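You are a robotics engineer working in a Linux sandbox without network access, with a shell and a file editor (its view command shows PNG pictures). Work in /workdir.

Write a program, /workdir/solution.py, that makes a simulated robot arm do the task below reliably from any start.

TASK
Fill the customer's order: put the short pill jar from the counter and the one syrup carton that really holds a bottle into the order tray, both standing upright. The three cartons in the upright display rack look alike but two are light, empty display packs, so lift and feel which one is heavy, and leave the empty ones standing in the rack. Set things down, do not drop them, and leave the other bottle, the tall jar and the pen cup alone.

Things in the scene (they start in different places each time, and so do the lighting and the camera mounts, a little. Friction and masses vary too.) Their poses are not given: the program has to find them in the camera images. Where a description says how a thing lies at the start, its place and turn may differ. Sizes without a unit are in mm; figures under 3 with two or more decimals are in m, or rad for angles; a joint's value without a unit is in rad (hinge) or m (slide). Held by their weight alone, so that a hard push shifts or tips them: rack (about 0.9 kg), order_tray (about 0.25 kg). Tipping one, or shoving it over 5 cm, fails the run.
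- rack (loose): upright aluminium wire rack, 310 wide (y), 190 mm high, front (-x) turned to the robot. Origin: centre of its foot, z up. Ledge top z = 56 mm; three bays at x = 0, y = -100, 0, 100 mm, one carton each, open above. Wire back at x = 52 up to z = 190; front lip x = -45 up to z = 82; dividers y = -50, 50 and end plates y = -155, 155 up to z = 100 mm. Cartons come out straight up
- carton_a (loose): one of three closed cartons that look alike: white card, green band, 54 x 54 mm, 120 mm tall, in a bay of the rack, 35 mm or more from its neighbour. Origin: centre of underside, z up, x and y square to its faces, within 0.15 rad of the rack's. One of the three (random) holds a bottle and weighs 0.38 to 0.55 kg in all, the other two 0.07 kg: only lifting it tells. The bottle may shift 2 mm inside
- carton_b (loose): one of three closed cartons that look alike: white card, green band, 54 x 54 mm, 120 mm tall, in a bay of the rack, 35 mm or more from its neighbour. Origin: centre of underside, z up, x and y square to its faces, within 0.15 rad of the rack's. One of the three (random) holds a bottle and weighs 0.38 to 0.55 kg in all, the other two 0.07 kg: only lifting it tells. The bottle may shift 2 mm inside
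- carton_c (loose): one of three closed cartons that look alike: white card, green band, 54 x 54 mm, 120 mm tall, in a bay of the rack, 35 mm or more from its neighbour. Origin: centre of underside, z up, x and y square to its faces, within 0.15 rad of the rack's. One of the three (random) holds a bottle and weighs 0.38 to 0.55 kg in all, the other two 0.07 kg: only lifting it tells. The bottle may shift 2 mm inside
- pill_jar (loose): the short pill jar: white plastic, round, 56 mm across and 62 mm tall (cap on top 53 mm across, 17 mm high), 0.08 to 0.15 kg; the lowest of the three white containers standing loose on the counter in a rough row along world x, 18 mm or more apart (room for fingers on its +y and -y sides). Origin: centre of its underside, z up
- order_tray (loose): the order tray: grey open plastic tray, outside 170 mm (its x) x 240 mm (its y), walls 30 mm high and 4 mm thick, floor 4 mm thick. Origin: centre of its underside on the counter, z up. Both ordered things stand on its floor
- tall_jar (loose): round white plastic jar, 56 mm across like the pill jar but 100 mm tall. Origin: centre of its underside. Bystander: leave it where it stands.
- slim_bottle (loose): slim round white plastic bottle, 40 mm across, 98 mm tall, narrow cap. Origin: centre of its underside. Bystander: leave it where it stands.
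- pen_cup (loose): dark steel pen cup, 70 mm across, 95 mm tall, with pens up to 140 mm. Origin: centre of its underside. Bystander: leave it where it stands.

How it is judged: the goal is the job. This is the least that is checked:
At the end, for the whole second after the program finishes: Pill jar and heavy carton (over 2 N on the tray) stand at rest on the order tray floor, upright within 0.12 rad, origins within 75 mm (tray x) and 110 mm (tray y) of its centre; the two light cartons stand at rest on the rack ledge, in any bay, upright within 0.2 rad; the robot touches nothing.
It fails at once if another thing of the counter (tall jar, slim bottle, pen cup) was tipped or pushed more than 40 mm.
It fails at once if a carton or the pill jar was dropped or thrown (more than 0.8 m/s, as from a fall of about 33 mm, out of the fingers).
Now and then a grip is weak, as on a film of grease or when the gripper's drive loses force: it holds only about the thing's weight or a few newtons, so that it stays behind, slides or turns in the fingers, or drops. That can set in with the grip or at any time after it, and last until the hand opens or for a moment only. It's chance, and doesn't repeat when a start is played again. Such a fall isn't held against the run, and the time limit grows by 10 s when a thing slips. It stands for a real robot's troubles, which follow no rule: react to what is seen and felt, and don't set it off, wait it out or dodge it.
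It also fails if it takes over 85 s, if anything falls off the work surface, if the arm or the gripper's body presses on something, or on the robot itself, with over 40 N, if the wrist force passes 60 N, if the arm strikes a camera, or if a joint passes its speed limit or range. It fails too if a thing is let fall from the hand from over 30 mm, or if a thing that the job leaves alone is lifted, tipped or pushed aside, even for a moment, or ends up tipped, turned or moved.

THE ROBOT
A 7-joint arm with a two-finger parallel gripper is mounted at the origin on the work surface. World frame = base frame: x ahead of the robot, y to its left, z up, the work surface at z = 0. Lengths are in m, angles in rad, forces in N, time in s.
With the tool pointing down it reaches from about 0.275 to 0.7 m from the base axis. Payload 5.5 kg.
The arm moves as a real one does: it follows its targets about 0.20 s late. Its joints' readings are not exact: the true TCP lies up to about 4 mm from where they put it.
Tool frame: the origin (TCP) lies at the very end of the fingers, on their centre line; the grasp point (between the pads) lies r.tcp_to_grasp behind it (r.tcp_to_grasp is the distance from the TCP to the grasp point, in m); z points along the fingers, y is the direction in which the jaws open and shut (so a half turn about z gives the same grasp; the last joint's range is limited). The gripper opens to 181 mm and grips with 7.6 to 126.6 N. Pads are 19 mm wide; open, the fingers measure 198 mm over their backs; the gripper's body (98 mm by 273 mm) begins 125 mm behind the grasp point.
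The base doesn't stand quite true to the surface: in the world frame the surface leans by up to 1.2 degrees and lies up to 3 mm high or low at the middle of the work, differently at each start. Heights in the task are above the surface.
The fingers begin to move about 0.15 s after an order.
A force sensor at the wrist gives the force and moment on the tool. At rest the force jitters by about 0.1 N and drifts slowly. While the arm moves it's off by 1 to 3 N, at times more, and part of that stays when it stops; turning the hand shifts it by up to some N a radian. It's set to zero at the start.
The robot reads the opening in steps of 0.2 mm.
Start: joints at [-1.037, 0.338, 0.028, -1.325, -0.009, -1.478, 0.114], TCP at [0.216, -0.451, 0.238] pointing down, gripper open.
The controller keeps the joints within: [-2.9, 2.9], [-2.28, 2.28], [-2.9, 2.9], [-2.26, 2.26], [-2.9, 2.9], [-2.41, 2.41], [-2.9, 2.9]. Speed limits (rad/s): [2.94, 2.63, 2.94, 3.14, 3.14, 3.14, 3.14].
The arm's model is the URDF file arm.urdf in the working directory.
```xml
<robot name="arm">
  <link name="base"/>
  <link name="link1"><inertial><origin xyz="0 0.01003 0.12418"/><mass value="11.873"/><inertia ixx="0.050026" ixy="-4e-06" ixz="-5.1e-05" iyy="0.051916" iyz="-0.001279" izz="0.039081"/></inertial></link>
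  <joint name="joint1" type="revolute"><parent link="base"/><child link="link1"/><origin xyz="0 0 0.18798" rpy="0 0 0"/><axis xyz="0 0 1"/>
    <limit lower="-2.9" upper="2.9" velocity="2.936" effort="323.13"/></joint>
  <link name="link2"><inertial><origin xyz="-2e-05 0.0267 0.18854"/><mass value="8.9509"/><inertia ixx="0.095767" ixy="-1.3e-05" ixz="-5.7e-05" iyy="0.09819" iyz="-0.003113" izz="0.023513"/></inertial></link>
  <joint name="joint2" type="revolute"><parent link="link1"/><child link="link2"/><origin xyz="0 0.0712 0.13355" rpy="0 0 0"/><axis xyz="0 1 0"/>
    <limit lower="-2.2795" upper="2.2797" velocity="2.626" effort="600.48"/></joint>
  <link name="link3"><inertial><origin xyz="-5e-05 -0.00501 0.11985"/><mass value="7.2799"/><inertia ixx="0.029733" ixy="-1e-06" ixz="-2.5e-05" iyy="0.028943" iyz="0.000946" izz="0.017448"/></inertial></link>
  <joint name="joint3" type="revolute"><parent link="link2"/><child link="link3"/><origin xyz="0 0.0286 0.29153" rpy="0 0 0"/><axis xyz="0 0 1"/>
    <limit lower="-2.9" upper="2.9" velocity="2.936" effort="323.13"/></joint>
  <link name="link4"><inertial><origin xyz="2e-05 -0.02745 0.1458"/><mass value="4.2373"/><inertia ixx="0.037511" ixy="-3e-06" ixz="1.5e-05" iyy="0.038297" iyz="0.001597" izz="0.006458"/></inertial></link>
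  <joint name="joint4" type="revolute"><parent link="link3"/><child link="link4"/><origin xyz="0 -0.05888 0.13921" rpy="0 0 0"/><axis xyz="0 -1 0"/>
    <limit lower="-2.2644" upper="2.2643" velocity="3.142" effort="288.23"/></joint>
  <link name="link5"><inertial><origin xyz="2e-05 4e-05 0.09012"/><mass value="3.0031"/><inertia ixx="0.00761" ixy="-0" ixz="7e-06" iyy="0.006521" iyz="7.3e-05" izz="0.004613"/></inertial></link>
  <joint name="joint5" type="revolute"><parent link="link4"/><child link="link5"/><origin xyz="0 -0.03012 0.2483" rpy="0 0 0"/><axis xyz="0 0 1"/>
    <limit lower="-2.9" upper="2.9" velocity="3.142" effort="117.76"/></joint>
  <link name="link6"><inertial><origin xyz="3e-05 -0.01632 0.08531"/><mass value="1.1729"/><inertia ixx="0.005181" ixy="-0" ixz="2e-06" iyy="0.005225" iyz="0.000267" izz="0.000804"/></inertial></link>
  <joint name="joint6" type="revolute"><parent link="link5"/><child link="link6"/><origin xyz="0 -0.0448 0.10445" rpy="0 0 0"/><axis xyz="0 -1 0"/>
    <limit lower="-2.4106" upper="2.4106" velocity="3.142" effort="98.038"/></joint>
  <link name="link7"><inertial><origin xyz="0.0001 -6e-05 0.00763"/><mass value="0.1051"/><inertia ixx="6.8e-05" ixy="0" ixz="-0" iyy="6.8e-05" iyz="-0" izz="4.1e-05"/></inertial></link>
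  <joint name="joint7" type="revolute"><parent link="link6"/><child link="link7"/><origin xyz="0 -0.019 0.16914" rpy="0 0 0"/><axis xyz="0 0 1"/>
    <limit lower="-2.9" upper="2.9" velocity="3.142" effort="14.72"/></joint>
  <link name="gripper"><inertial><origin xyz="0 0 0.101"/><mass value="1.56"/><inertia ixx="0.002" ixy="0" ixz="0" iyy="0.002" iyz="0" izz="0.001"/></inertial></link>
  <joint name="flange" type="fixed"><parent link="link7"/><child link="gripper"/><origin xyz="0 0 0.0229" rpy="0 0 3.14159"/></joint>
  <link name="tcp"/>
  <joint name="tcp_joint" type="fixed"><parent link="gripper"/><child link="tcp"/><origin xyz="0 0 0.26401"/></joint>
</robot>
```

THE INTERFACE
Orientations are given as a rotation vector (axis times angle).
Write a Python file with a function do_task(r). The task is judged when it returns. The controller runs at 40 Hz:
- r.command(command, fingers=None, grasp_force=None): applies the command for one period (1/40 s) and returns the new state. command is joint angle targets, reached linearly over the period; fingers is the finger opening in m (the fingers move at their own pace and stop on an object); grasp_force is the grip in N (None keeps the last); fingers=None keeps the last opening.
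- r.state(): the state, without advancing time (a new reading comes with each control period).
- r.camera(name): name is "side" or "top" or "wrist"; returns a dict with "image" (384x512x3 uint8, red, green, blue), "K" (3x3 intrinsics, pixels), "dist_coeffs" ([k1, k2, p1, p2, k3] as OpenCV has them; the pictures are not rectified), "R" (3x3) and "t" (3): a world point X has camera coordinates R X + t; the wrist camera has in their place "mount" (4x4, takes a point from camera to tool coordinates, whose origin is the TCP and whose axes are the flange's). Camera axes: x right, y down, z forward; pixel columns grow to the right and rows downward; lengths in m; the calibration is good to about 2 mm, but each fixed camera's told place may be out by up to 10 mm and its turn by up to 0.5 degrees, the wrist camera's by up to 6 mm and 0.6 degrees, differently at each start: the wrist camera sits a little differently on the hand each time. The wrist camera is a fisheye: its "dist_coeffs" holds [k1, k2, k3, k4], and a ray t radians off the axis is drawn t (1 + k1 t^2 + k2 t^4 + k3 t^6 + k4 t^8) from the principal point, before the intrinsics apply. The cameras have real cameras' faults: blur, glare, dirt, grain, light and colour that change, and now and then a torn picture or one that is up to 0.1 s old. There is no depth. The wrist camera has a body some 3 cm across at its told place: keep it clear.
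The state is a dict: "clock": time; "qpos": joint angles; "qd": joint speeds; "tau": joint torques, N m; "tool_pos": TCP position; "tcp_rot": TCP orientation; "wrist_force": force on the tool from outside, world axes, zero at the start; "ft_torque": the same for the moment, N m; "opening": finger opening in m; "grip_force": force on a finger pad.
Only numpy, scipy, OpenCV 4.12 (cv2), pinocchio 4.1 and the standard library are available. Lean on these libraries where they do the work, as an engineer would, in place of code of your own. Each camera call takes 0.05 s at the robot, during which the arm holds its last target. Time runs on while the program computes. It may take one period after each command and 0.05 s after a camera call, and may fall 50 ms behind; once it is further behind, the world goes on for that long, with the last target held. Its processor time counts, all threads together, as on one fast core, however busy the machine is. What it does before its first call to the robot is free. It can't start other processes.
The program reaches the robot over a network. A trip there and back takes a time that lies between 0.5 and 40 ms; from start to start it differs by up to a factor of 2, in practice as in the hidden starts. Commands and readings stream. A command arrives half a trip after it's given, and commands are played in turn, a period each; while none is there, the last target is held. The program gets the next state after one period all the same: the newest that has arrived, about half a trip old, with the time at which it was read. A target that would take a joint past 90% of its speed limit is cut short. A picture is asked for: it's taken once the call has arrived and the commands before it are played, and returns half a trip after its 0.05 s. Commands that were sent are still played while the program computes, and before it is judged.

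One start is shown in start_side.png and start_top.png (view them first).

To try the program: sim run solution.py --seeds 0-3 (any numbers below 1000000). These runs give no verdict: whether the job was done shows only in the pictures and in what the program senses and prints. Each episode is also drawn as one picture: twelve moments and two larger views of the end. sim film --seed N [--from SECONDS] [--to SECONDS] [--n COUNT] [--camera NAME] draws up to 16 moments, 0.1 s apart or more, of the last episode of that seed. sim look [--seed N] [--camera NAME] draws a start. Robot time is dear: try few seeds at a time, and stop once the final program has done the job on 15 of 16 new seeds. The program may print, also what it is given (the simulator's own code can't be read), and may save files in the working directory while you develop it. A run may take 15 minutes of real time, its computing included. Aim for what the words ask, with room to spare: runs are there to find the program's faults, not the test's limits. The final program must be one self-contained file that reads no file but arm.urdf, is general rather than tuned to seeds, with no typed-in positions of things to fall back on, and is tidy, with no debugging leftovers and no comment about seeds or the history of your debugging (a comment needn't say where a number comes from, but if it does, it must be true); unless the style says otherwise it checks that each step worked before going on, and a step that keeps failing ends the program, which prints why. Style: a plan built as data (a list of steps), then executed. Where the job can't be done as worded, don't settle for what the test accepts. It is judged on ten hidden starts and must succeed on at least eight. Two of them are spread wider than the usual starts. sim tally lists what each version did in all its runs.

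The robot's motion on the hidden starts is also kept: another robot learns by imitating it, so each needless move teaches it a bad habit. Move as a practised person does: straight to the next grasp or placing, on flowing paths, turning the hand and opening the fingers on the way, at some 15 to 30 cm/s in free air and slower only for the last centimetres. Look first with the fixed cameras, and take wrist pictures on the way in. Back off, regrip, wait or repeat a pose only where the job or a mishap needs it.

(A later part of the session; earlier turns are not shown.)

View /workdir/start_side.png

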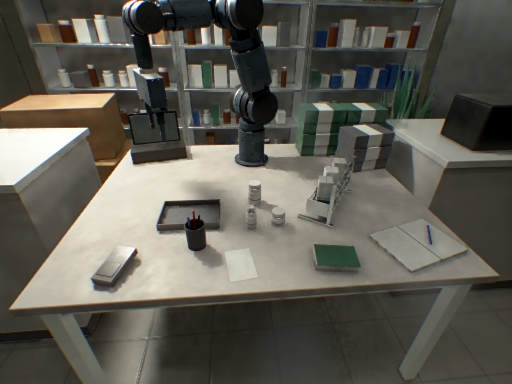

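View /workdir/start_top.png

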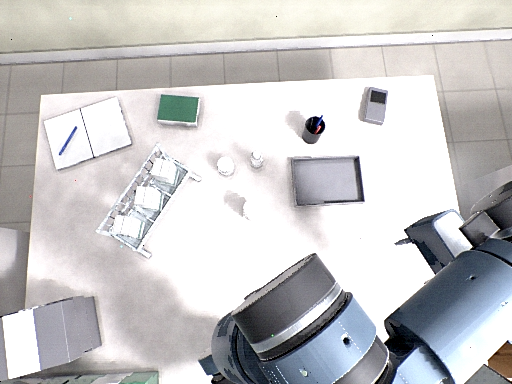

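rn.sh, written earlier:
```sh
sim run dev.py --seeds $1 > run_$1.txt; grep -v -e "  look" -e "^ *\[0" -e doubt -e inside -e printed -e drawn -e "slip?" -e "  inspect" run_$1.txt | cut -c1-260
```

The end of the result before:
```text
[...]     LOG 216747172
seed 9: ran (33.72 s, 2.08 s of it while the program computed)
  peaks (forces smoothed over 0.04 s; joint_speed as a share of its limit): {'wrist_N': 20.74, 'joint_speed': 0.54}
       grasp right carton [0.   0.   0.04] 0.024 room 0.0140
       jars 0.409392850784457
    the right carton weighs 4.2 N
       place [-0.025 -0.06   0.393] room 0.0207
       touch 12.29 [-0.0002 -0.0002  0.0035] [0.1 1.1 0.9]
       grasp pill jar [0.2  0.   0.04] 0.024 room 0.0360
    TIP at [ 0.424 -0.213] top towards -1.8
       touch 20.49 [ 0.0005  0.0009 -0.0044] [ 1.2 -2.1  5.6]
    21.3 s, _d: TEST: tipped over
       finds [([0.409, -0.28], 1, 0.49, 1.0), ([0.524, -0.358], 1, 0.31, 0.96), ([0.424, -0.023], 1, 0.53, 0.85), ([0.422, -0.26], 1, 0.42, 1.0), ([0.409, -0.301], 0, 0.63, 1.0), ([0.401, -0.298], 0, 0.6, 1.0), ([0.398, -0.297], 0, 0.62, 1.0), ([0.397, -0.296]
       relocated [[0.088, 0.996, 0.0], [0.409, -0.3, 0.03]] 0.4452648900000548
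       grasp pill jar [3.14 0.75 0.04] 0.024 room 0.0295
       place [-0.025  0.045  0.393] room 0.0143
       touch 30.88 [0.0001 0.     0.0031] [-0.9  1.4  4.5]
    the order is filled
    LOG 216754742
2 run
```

```bash
cd /workdir; cat > ends.py <<'E'
import sys,glob,cv2,numpy as np,os
from lg import *
I=[]
for t in sys.argv[1:]:
    log,pics,sn=load(t); w=[p for p in pics if p[0]=='wrist'][-1][1]['image']; s=[p for p in pics if p[0]=='side'][-1][1]['image']
    n=lambda a:(np.clip((a-a.min())/(np.percentile(a,99.5)-a.min()),0,1)**.9*255).astype(np.uint8)
    o=np.hstack([cv2.resize(n(w[125:255,200:350]*1.),(370,320),interpolation=cv2.INTER_CUBIC),cv2.resize(n(s[130:270,115:375]*1.),(594,320),interpolation=cv2.INTER_CUBIC)])[...,::-1].copy()
    cv2.putText(o,t,(5,18),0,.6,(0,0,255),2);I.append(o)
cv2.imwrite('pics/z.png',tile(I,2))
E
python3 ends.py 216708165 216719027 216747172 216754742
```

View /workdir/pics/z.png

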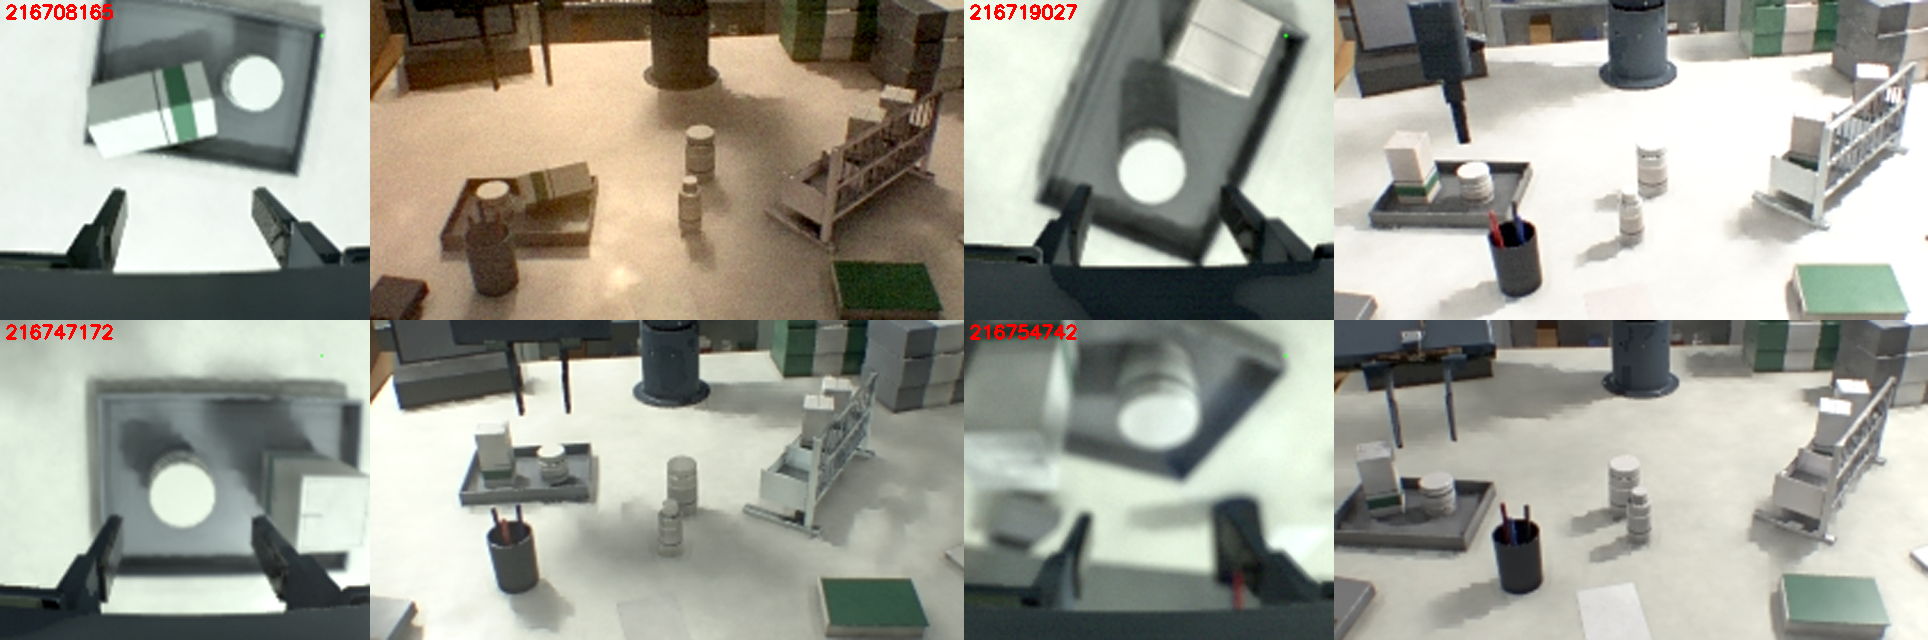

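```bash
cd /workdir; python3 - <<'E'
from lg import *
I=[]
for tag,t0,t1 in (('216754742',21.5,27.5),('216719027',18,24)):
    log,pics,sn=load(tag)
    for i,p in enumerate(pics):
        if p[0]=='wrist' and t0<p[3]['clock']<t1:
            a=p[1]['image'][150:250,215:335]*1.;I.append(cv2.resize(((a-a.min())/np.ptp(a))**2*255,None,fx=4,fy=4,interpolation=cv2.INTER_CUBIC).clip(0,255).astype(np.uint8)[...,::-1])
cv2.imwrite('pics/z.png',tile(I,4))
E
```

View /workdir/pics/z.png

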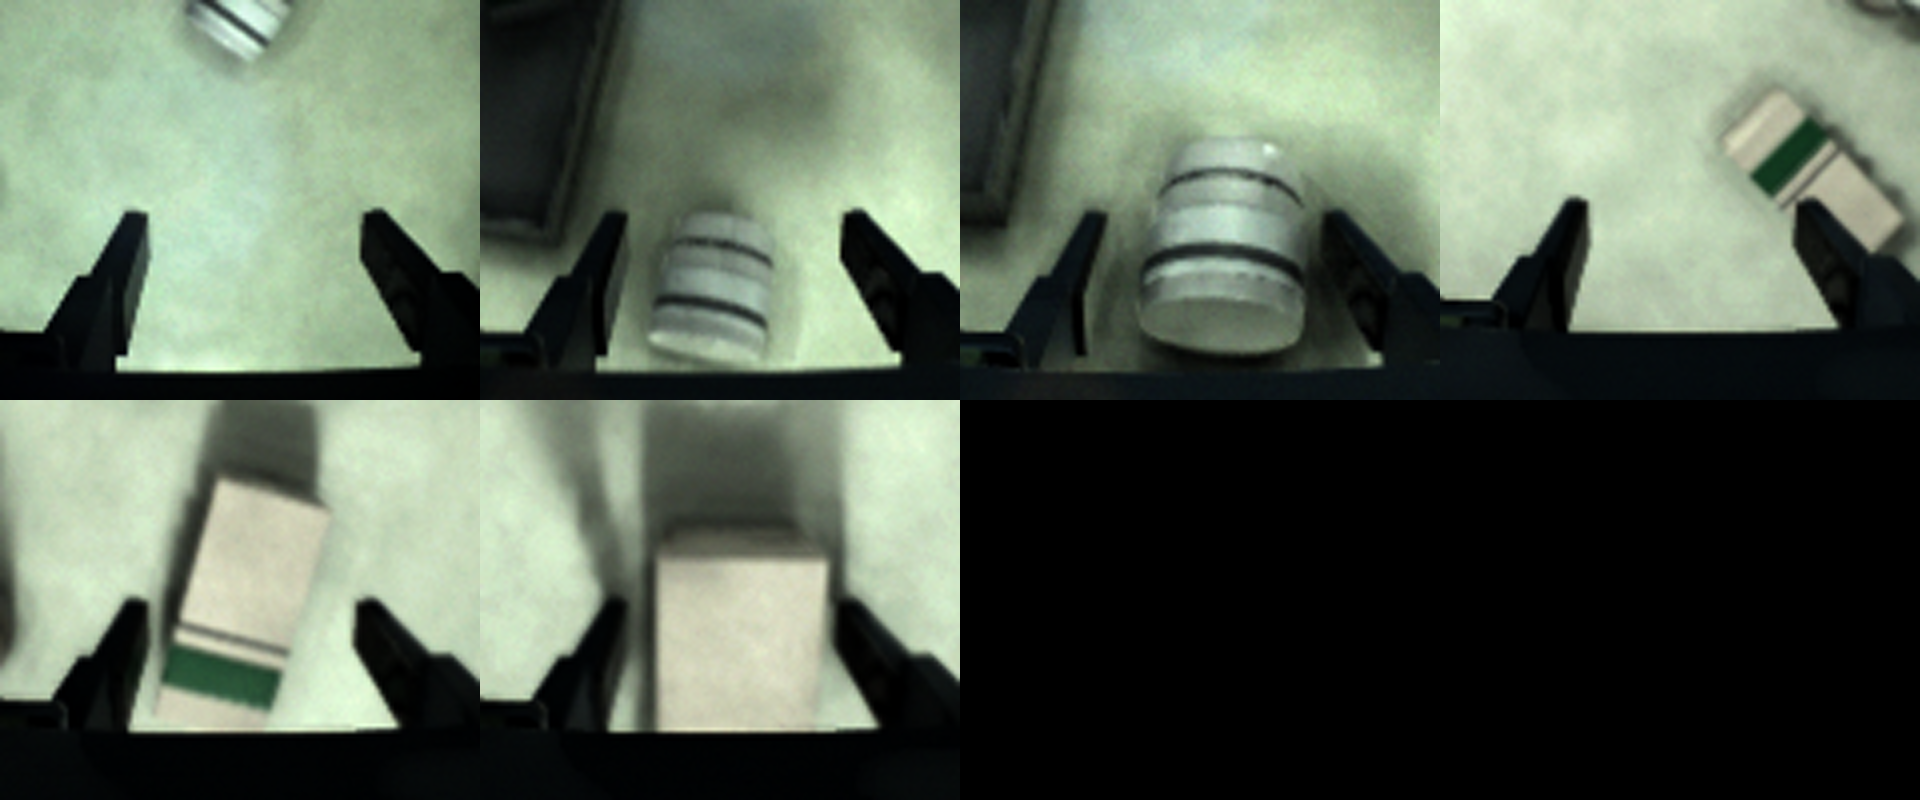

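```bash
cd /workdir; python3 - <<'E'
from ed import Ed
with Ed('src/a_vision.py') as e:
    e.between("        for how, turns in ((np.eye(4)","    def whiteness",'''        by_wall = gaps(solid[np.abs(solid[:, 6] - 0.03) < 0.005], np.c_[xy, 0 * xy[:, 0]])[0].min(0) < shape.top / 2
        for how, spots, turns in ((np.eye(4), xy, 8 if shape is CARTON else 1), (lying(shape), xy, 16),
                                  (lying(shape, 0.026), xy[by_wall], 32)):
            places = np.c_[np.repeat(spots, turns, 0), np.tile(np.arange(turns) * np.pi / 16, len(spots))]
            if len(places):
                found = self.search(rest, "counter", shape, places, (0.01, 0.01, np.pi / 16 * (turns > 1)), 4, how)
                finds += [("counter", pose(x, y, TRAY_FLOOR / 2, yaw) @ how, rest) for x, y, yaw in found]

        def start(parent, T):
            turn = (0, 0, 0.06 * (shape is CARTON)) if upright(T) else (0.06, 0.06, 0.12 * (shape is CARTON))
            self.put(name, parent, T, np.r_[0.004, 0.004, 0.002 if upright(T) else 0.004, turn], shape)

        def quality(find):
            start(*find[:2])
            return np.mean([self.fuse(view, name, least=np.inf) for view in find[2]]) * self.whiteness(views, name)

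        qualities = [quality(find) for find in finds]
        print("   finds", [(f[1][:2, 3].round(2).tolist(), round(float(f[1][2, 2]), 1), round(float(q), 2)) for q, f in sorted(zip(qualities, finds), key=lambda x: -x[0])[:5]])
        start(*finds[np.argmax(qualities)][:2])
        self.fit(views, name)
        if not upright(self.local[name]) and self.band(views, name, 0.73) > self.band(views, name, 0.27):
            start("counter", self.local[name] @ twist((0, 0, shape.top, np.pi, 0, 0)))
        return max(qualities)

''')
    e.between("    def greenness","    def prisms",'''    def band(self, views, name, share):
        """How clearly a lying item shows, at a share of its height, the band that marks its lower part: green on a
        carton, dark on the jar."""
        shape = self.shape[name]
        up = self.where(name, "counter")[2, :3] * (1, 1, 0)
        lengths = share * shape.top + np.linspace(-0.008, 0.008, 9)
        points = 0.027 * up + grid(lengths, (-0.008, 0, 0.008)) @ [UP, np.cross(UP, up)]
        total = 0.0
        for view in views:
            red, green, blue = view.colours(moved(self.where(name, view.frame), points)).reshape(3, -1, 3).mean(2)
            total += ((green - red) / (green + red + 20)).mean() if shape is CARTON else green.max() / (green.min() + 5)
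        return total

''')
with Ed('src/shapes.py') as e:
    e.between("def lying","def finger_shape",'''def lying(shape, rise=0.0):
    """The pose of a carton or jar on its side, along x and centred over the origin, one end raised by `rise`."""
    return twist((0, 0, 0.028 + rise / 2, 0, np.pi / 2 - np.arcsin(rise / shape.top), 0)) @ pose(z=-shape.top / 2)


''')
    e.rep("GREEN_BAND = 0.036\n","")
with Ed('src/b_motion.py') as e:
    e.rep("        if quality < SEEN:\n            raise Mishap(f\"the {item} is not to be found","        if quality < FOUND:\n            raise Mishap(f\"the {item} is not to be found")
    e.rep('''        flat = pose(yaw=-np.arctan2(flat[1, 2], flat[0, 2])) @ flat
        flat[:3, 3] = lying(shape)[:3, 3] + TRAY_FLOOR * UP
''','''        roll = round(np.arctan2(flat[2, 1], -flat[2, 0]) / (np.pi / 2)) * np.pi / 2
        flat = pose(z=TRAY_FLOOR) @ lying(shape) @ pose(yaw=roll)
''')
with Ed('src/head.py') as e: e.rep("SEEN = 0.24                    # fit quality from which a thing counts as seen","SEEN, FOUND = 0.24, 0.27       # fit quality from which a thing counts as seen where it should be, or found anew")
E
sh build.sh; cat > tr.py <<'E'
from lg import *
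I=[]
for tag,item in (('216708165','right carton'),('216719027','middle carton'),('216754742','pill jar'),('216595397','right carton'),('216561754','pill jar'),('216425193','right carton'),('216357863','right carton')):
    log,pics,sn=load(tag)
    ks=[i for i,p in enumerate(pics) if i>6 and i+2<len(pics) and p[0]==pics[i+2][0]=='side' and pics[i-1][0]=='wrist']
    for k in ks[:2]:
        s=[x for x in sn if x[0]==k-1][-1]; sc=scene(s); sc.parent,sc.local=dict(sc.parent),dict(sc.local)
        sc.slot={n:slice(6*i,6*i+6) for i,n in enumerate(sc.parent)}; sc.cov=np.eye(6*len(sc.slot))*3e-7
        sc.shape.update({c:S.CARTON for c in S.CARTONS}); sc.shape.update(S.JARS); sc.shape['cup']=S.CUP
        V=[S.View('wrist',[pics[k-1][1]]),S.View('side',[p[1] for p in pics[k:k+3]])]
        t=time.process_time(); q=sc.relocate(V,item,sc.where(item,'counter')[:3,3]); print(tag,q,sc.where(item,'counter')[:3,2:].T.round(2).tolist(),time.process_time()-t,[sc.band(V,item,x) for x in(.27,.73)])
        I.append(np.hstack([overlay(sc,V[0],V[0].image,(180,360,110,250),2.4,[item]),overlay(sc,V[1],V[1].image,(130,350,130,270),2.4,[item])]))
cv2.imwrite('pics/z.png',tile(I,2))
E
python3 tr.py
```

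View /workdir/pics/z.png

```text
   finds [([0.53, -0.35], 0.2, 0.32), ([0.55, -0.28], 1.0, 0.23), ([0.55, -0.27], 1.0, 0.23), ([0.57, -0.33], 0.2, 0.19), ([0.55, -0.26], 1.0, 0.18)]
216708165 0.3225082446386969 [[-0.28, 0.94, 0.22], [0.53, -0.35, 0.03]] 1.216644904 [np.float64(0.10440682371284249), np.float64(-0.052380198890217805)]
   finds [([0.46, -0.44], 0.2, 0.28), ([0.71, -0.35], 0.2, 0.17), ([0.63, -0.33], 1.0, 0.11), ([0.64, -0.25], 0.2, 0.1), ([0.69, -0.29], 1.0, 0.1)]
216708165 0.2802327912600288 [[0.18, 0.96, 0.22], [0.46, -0.44, 0.03]] 0.90720859 [np.float64(0.016401783904408954), np.float64(0.008689414183281466)]
   finds [([0.38, -0.18], 0.0, 0.48), ([0.37, -0.18], 0.0, 0.48), ([0.37, -0.14], 0.0, 0.42), ([0.38, -0.19], 0.0, 0.35), ([0.37, -0.03], 1.0, 0.3)]
216719027 0.48390128992439996 [[-0.01, 1.0, 0.06], [0.38, -0.18, 0.02]] 0.6040922659999999 [np.float64(0.024155489511115333), np.float64(-0.0005630848831921745)]
   finds [([0.48, -0.43], 0.0, 0.48), ([0.47, -0.43], 0.0, 0.43), ([0.47, -0.43], 0.0, 0.4), ([0.51, -0.56], 0.0, 0.22), ([0.4, -0.53], 0.2, 0.2)]
216719027 0.4803259000401517 [[-0.19, -0.98, 0.02], [0.5, -0.32, 0.03]] 0.833862549 [np.float64(0.16431989298080177), np.float64(-0.01311791787231218)]
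   finds [([0.41, -0.3], 0.0, 0.32), ([0.4, -0.3], 0.0, 0.31), ([0.4, -0.3], 0.0, 0.31), ([0.4, -0.3], 0.0, 0.31), ([0.42, -0.02], 1.0, 0.26)]
216754742 0.32107234898666276 [[-0.08, -1.0, -0.02], [0.42, -0.24, 0.03]] 0.5739730810000001 [np.float64(2.5180198613999467), np.float64(2.249463126318079)]
   finds [([0.41, -0.3], 0.0, 0.42), ([0.42, -0.35], 0.0, 0.26), ([0.41, -0.29], 1.0, 0.24), ([0.41, -0.24], 0.2, 0.24), ([0.42, -0.42], 0.2, 0.24)]
216595397 0.4212105629022452 [[0.28, -0.96, -0.01], [0.37, -0.18, 0.03]] 0.7226407909999999 [np.float64(0.3077220421879327), np.float64(0.0028104184374574542)]
   finds [([0.49, 0.03], 1.0, 0.45), ([0.5, 0.03], 1.0, 0.38), ([0.48, 0.04], 1.0, 0.36), ([0.47, 0.04], 0.0, 0.25), ([0.47, 0.03], 0.0, 0.25)]
216561754 0.45267916099069805 [[0.0, 0.0, 1.0], [0.49, 0.03, 0.0]] 0.4175653550000007 [np.float64(2.1272217881326565), np.float64(2.632979418518877)]
   finds [([0.51, -0.39], 0.0, 0.57), ([0.52, -0.39], 0.0, 0.55), ([0.51, -0.4], 0.0, 0.54), ([0.5, -0.42], 0.0, 0.38), ([0.54, -0.32], 0.2, 0.37)]
216425193 0.567114000695121 [[-0.37, -0.93, -0.01], [0.56, -0.28, 0.03]] 0.789795475 [np.float64(0.26544420909474564), np.float64(0.005195372892175948)]
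   finds [([0.57, -0.35], 0.0, 0.47), ([0.57, -0.35], 0.0, 0.44), ([0.55, -0.31], 1.0, 0.41), ([0.55, -0.3], 1.0, 0.38), ([0.55, -0.31], 1.0, 0.38)]
216425193 0.46630062181104626 [[0.96, -0.27, -0.01], [0.45, -0.32, 0.03]] 0.8744394350000002 [np.float64(0.30815966261806504), np.float64(0.015044998403006861)]
   finds [([0.01, -0.1], 1.0, 0.3), ([0.92, 0.32], 0.0, 0.25), ([0.8, 0.17], 0.0, 0.22), ([0.55, 0.1], 1.0, 0.11), ([0.84, 0.15], 0.0, 0.1)]
216357863 0.29529890057333863 [[0.0, -0.0, 1.0], [0.67, 0.12, 0.06]] 0.5125797029999992 [np.float64(0.04423528889992095), np.float64(0.02873159995469711)]
```

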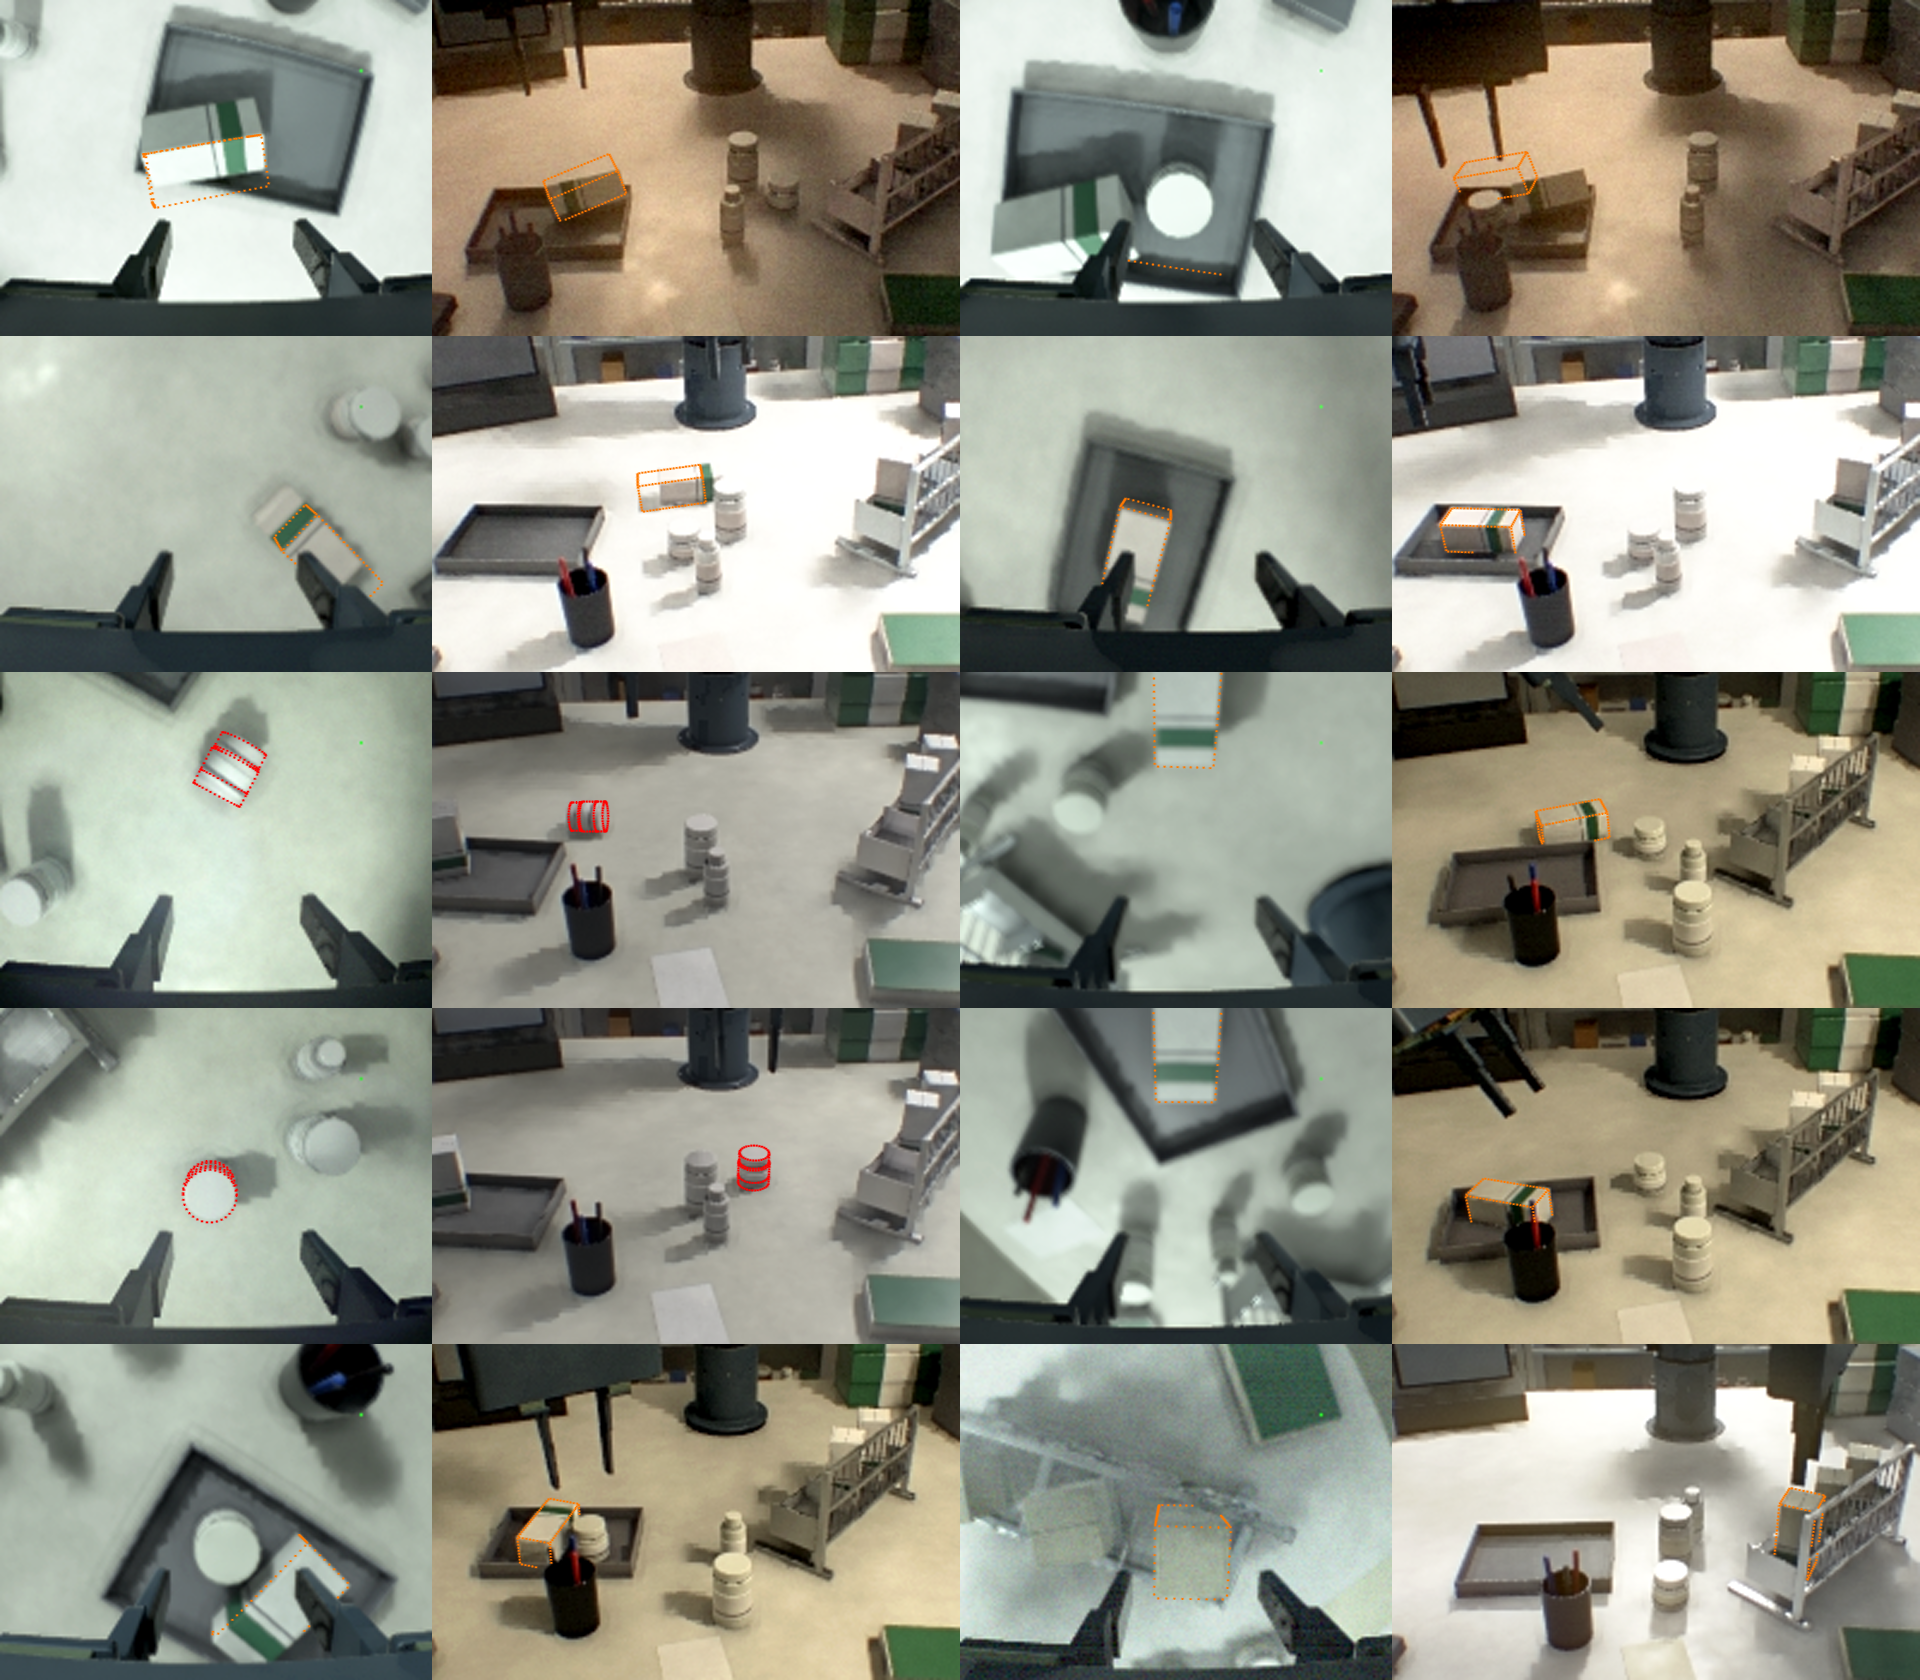

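```bash
cd /workdir; sed "s/        I.append(np.hstack/        up=sc.where(item,'counter')[2,:3]*(1,1,0); tag in('216595397','216425193') and print(V[0].colours(S.moved(sc.where(item,'wrist'),0.027*up+np.arange(0,0.064,0.002)[:,None]*S.UP))[0].astype(int))\n&/" tr.py > tr2.py; python3 tr2.py | grep "^\["
```

```text
[159 164 168 172 172 172 172 170 165 151 130 103  75  59  56  56  57  57  58  68  99 126 147 156 148 141 141 152 161 165 167 166]
[146 162 174 178 180 179 179 177 171 159 140 115  93  82  78  77  77  76  76  86 108 134 154 161 148 143 146 158 168 170 170 170]
[ 84 105 113 115 115 117 119 120 118 104  68  38  34  36  36  37  38  38  40  50  85 122 139 133 116  96 121 138 140 140 139 139]
```

```bash
cd /workdir; python3 - <<'E'
from ed import Ed
with Ed('src/shapes.py') as e:
    e.rep("CARTON = Shape([(-27, 27, -27, 27, 0, 120)], tone=1)","CARTON = Shape([(-27, 27, -27, 27, 0, 120)], drawn=[(-27, 27, -27, 27, 0, 120), (-27, 27, -27, 27, 20, 40)], tone=1)")
with Ed('src/a_vision.py') as e:
    e.rep("(lying(shape), xy, 16)","(lying(shape), xy, 32)"); e.rep("np.arange(-9, 10) * 0.09","np.arange(-12, 13) * 0.09")
    e.rep("0.73) > self.band(views, name, 0.27)","0.75) > self.band(views, name, 0.25)")
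with Ed('src/b_motion.py') as e:
    e.rep("(0, -0.25, 0.25)","(0, -0.22, 0.22, -0.42, 0.42)")
    e.rep("goal(max(height - 0.01, -doubt))","goal(max(height - 0.01, -doubt - self.slid))")
    e.between("    def inspect","    # Recovery",'''    def inspect(self, item):
        """See that the order stands in the tray and the empty cartons in the rack."""
        ordered = (PILL_JAR, self.heavy())
        views = [self.look("fingers")[0], self.fixed_view("side", 1)]
        quality = {name: self.scene.fit(views, name) for name in (PILL_JAR, *CARTONS)}
        print("   inspect", np.round(list(quality.values()), 2))
        for name in quality:
            if name in ordered and quality[name] < SEEN:
                self.search_for(name)
            if name in ordered and not self.scene.in_tray(name):
                raise Mishap(f"the {name} does not stand in the tray")
            if name not in ordered and (quality[name] < SEEN or self.scene.parent[name] != "ledge"):
                raise Mishap(f"the {name} is not seen standing in the rack")

''')
E
cat > build.sh <<'E'
python3 - <<'P'
import re
s=open('src/head.py').read()+"\n"+open('src/a_vision.py').read().replace('#SHAPES\n',open('src/shapes.py').read()+"\n")+"\n\n"+open('src/b_motion.py').read()
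open('dev.py','w').write(s+open('devtail.py').read())
open('solution.py','w').write(re.sub(r'(?m)^ *print\("   .*\n','',s))
P
cat dev.py fault.py > devf.py
E
sh build.sh; python3 tr.py | grep ^2 | cut -c1-100; python3 tv.py | cut -c1-60; sh rn.sh 11-18 | grep -v -e "  jars" -e "  place"
```

```text
216708165 0.3190338162515935 [[0.0, 0.0, 1.0], [0.55, -0.27, 0.0]] 1.8579852730000002 [np.float64(-0
216708165 0.16107376089578207 [[0.0, 0.0, 1.0], [0.6, -0.32, 0.0]] 1.9036291729999997 [np.float64(-0
216719027 0.38871202253348525 [[-0.02, 1.0, 0.08], [0.38, -0.18, 0.02]] 1.605123474 [np.float64(0.02
216719027 0.3541326280459579 [[-0.2, -0.98, 0.01], [0.5, -0.31, 0.03]] 1.6508997189999999 [np.float6
216754742 0.3168348017492688 [[-0.09, -1.0, -0.01], [0.41, -0.24, 0.03]] 1.5540652140000004 [np.floa
216595397 0.26797794095282285 [[0.0, 0.0, 1.0], [0.41, -0.29, 0.0]] 1.1542011909999985 [np.float64(-
216561754 0.45267916099069805 [[0.0, 0.0, 1.0], [0.49, 0.03, 0.0]] 0.7467803320000002 [np.float64(2.
216425193 0.4568789822652007 [[-0.37, -0.93, -0.01], [0.56, -0.28, 0.03]] 1.1882971199999997 [np.flo
216425193 0.28839306792942004 [[0.0, 0.0, 1.0], [0.54, -0.35, 0.0]] 1.259637134 [np.float64(0.005954
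216357863 0.29147185752985094 [[0.0, -0.0, 1.0], [0.67, 0.12, 0.06]] 0.766613937999999 [np.float64(0
0 1.21s [0.46 0.77 0.75] [0.6  0.45 0.22 0.32] [[0.56, 0.18]
1 1.31s [0.44 0.76 0.73] [0.63 0.25 0.32 0.45] [[0.49, 0.28]
2 1.38s [0.39 0.73 0.71] [0.84 0.33 0.43 0.44] [[0.47, 0.17]
3 1.22s [0.48 0.78 0.69] [0.98 0.37 0.42 0.34] [[0.52, 0.24]
4 1.32s [0.42 0.75 0.75] [0.63 0.34 0.38 0.37] [[0.58, 0.26]
5 1.38s [0.42 0.74 0.84] [0.76 0.33 0.5  0.47] [[0.6, 0.19],
6 1.55s [0.47 0.74 0.75] [0.71 0.3  0.3  0.48] [[0.52, 0.32]
7 1.56s [0.43 0.74 0.7 ] [0.7  0.47 0.35 0.38] [[0.6, 0.32],
8 1.51s [0.34 0.74 0.78] [0.92 0.03 0.29 0.4 ] [[0.47, 0.24]
9 1.34s [0.43 0.74 0.8 ] [0.91 0.48 0.3  0.46] [[0.52, 0.32]
10 1.38s [0.45 0.81 0.75] [0.66 0.51 0.36 0.5 ] [[0.54, 0.34
11 1.13s [0.36 0.76 0.73] [0.62 0.27 0.35 0.43] [[0.64, 0.15
12 1.49s [0.4  0.72 0.71] [0.68 0.29 0.39 0.39] [[0.55, 0.29
13 1.46s [0.4  0.74 0.77] [0.7  0.28 0.46 0.39] [[0.58, 0.27
14 1.61s [0.4  0.71 0.75] [0.95 0.42 0.24 0.41] [[0.5, 0.36]
15 1.38s [0.38 0.66 0.72] [0.62 0.35 0.49 0.49] [[0.51, 0.24
16 1.56s [0.36 0.71 0.75] [0.74 0.51 0.45 0.52] [[0.56, 0.16
17 1.70s [0.42 0.81 0.78] [0.75 0.45 0.46 0.31] [[0.52, 0.17
18 1.60s [0.4  0.81 0.78] [0.64 0.37 0.46 0.33] [[0.54, 0.33
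19 1.66s [0.38 0.69 0.82] [0.63 0.38 0.36 0.42] [[0.61, 0.2]
20 1.51s [0.39 0.77 0.68] [0.82 0.55 0.23 0.51] [[0.51, 0.17
21 1.59s [0.42 0.77 0.71] [0.64 0.24 0.39 0.46] [[0.55, 0.37
22 1.33s [0.44 0.75 0.66] [0.86 0.46 0.27 0.47] [[0.56, 0.24
23 1.42s [0.41 0.67 0.69] [0.65 0.33 0.36 0.37] [[0.55, 0.37
seed 11: ran (32.05 s, 0.88 s of it while the program computed)
  peaks (forces smoothed over 0.04 s; joint_speed as a share of its limit): {'wrist_N': 23.76, 'joint_speed': 0.33}
       grasp right carton [0.   0.   0.06] 0.024 room 0.0147
    6.6 s, take: the grip on the right carton went weak
       touch 7.64 [ 0.     -0.0003  0.0001] [-0.1  1.5  5.8]
       grasp right carton [0.   0.   0.06] 0.024 room 0.0135
    the right carton weighs 0.6 N
       touch 12.35 [0.0002 0.0001 0.0001] [-0.5  3.1 10.2]
       grasp middle carton [0.   0.   0.04] 0.024 room 0.0127
    the middle carton weighs 3.8 N
       touch 21.22 [ 0.0004  0.     -0.0011] [-0.6 -1.8 15.1]
       grasp pill jar [0.   0.   0.04] 0.024 room 0.0123
       touch 29.18 [-0.     -0.0001  0.0002] [-0.6  3.2 14.6]
    the order is filled
    LOG 217042729
seed 12: ran (21.81 s, 1.12 s of it while the program computed)
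  peaks (forces smoothed over 0.04 s; joint_speed as a share of its limit): {'wrist_N': 23.03, 'joint_speed': 0.24}
       grasp right carton [0.   0.   0.06] 0.024 room 0.0171
    the right carton weighs 4.4 N
       touch 11.63 [-0.0002 -0.0003  0.0035] [-4.6  2.7 16. ]
       grasp pill jar [0.2  0.   0.04] 0.024 room 0.0360
       touch 18.96 [0.0003 0.0003 0.0015] [-0.7  2.5 15.3]
    the order is filled
    LOG 217029250
seed 13: ran (22.17 s, 1.04 s of it while the program computed)
  peaks (forces smoothed over 0.04 s; joint_speed as a share of its limit): {'wrist_N': 22.33, 'joint_speed': 0.27}
       grasp right carton [0.   0.   0.06] 0.024 room 0.0169
    the right carton weighs 5.0 N
       touch 11.56 [ 0.     -0.0002  0.0006] [ 4.   5.5 18. ]
       grasp pill jar [0.2  0.   0.04] 0.024 room 0.0319
       touch 19.38 [0.0003 0.0002 0.0015] [0.8 1.7 6.7]
    the order is filled
    LOG 217029658
seed 14: ran (22.67 s, 0.85 s of it while the program computed)
  peaks (forces smoothed over 0.04 s; joint_speed as a share of its limit): {'wrist_N': 22.78, 'joint_speed': 0.27}
       grasp right carton [0.   0.   0.04] 0.024 room 0.0187
    the right carton weighs 4.9 N
       touch 11.82 [-0.     -0.0002  0.0003] [ 1.1  4.5 15. ]
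       grasp pill jar [0.2  0.   0.04] 0.024 room 0.0220
       touch 19.82 [0.0003 0.0004 0.0002] [-1.9  4.1 16.8]
    the order is filled
    LOG 217029151
seed 15: ran (27.0 s, 1.04 s of it while the program computed)
  peaks (forces smoothed over 0.04 s; joint_speed as a share of its limit): {'wrist_N': 17.0, 'joint_speed': 0.23}
       grasp right carton [0.   0.   0.04] 0.024 room 0.0190
    the right carton weighs 0.4 N
       touch 7.72 [ 0.      0.     -0.0001] [-3.1  1.6 13.3]
       grasp middle carton [0.   0.   0.04] 0.024 room 0.0174
    the middle carton weighs 5.0 N
       touch 16.93 [ 0.0003  0.0002 -0.0043] [ 1.9 -0.4  6.5]
       grasp pill jar [0.39 0.   0.04] 0.024 room 0.0296
       touch 24.12 [-0.0001 -0.0003 -0.002 ] [-0.   0.8 14.8]
    the order is filled
    LOG 217074748
seed 16: ran (26.25 s, 1.0 s of it while the program computed)
  peaks (forces smoothed over 0.04 s; joint_speed as a share of its limit): {'wrist_N': 24.86, 'joint_speed': 0.22}
       grasp right carton [0.   0.   0.04] 0.024 room 0.0166
    the right carton weighs 0.4 N
       touch 7.77 [ 0.0002  0.     -0.0001] [ 1.7  1.4 15.3]
       grasp middle carton [0.   0.   0.06] 0.024 room 0.0152
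    the middle carton weighs 4.3 N
       touch 16.23 [0.0003 0.0003 0.0012] [-1.2  7.  20.8]
       grasp pill jar [0.   0.   0.04] 0.024 room 0.0360
       touch 23.39 [-0.0001 -0.0002  0.0006] [1.2 1.  9.4]
    the order is filled
    LOG 217073866
seed 17: ran (21.23 s, 1.04 s of it while the program computed)
  peaks (forces smoothed over 0.04 s; joint_speed as a share of its limit): {'wrist_N': 22.13, 'joint_speed': 0.29}
       grasp right carton [0.   0.   0.04] 0.024 room 0.0152
    the right carton weighs 4.4 N
       touch 10.85 [ 0.0002  0.0001 -0.0004] [-0.2  2.9 10.4]
       grasp pill jar [0.2  0.   0.04] 0.024 room 0.0360
       touch 18.44 [ 0.0002  0.0002 -0.0003] [-1.5  2.8 16.6]
    the order is filled
    LOG 217066930
seed 18: ran (26.29 s, 0.91 s of it while the program computed)
  peaks (forces smoothed over 0.04 s; joint_speed as a share of its limit): {'wrist_N': 19.8, 'joint_speed': 0.32}
       grasp right carton [0.   0.   0.04] 0.024 room 0.0142
    the right carton weighs 0.7 N
       touch 8.22 [ 0.0004 -0.0002  0.0001] [-1.4  0.9  9.7]
       grasp middle carton [0.   0.   0.04] 0.024 room 0.0180
    the middle carton weighs 4.1 N
       touch 17.08 [ 0.0003  0.0001 -0.0002] [-0.9 -4.7  9.8]
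       grasp pill jar [6.09 0.   0.04] 0.024 room 0.0196
       touch 23.43 [-0.0001 -0.0004  0.0021] [-2.   0.4 14.7]
    the order is filled
    LOG 217090599
8 run
```

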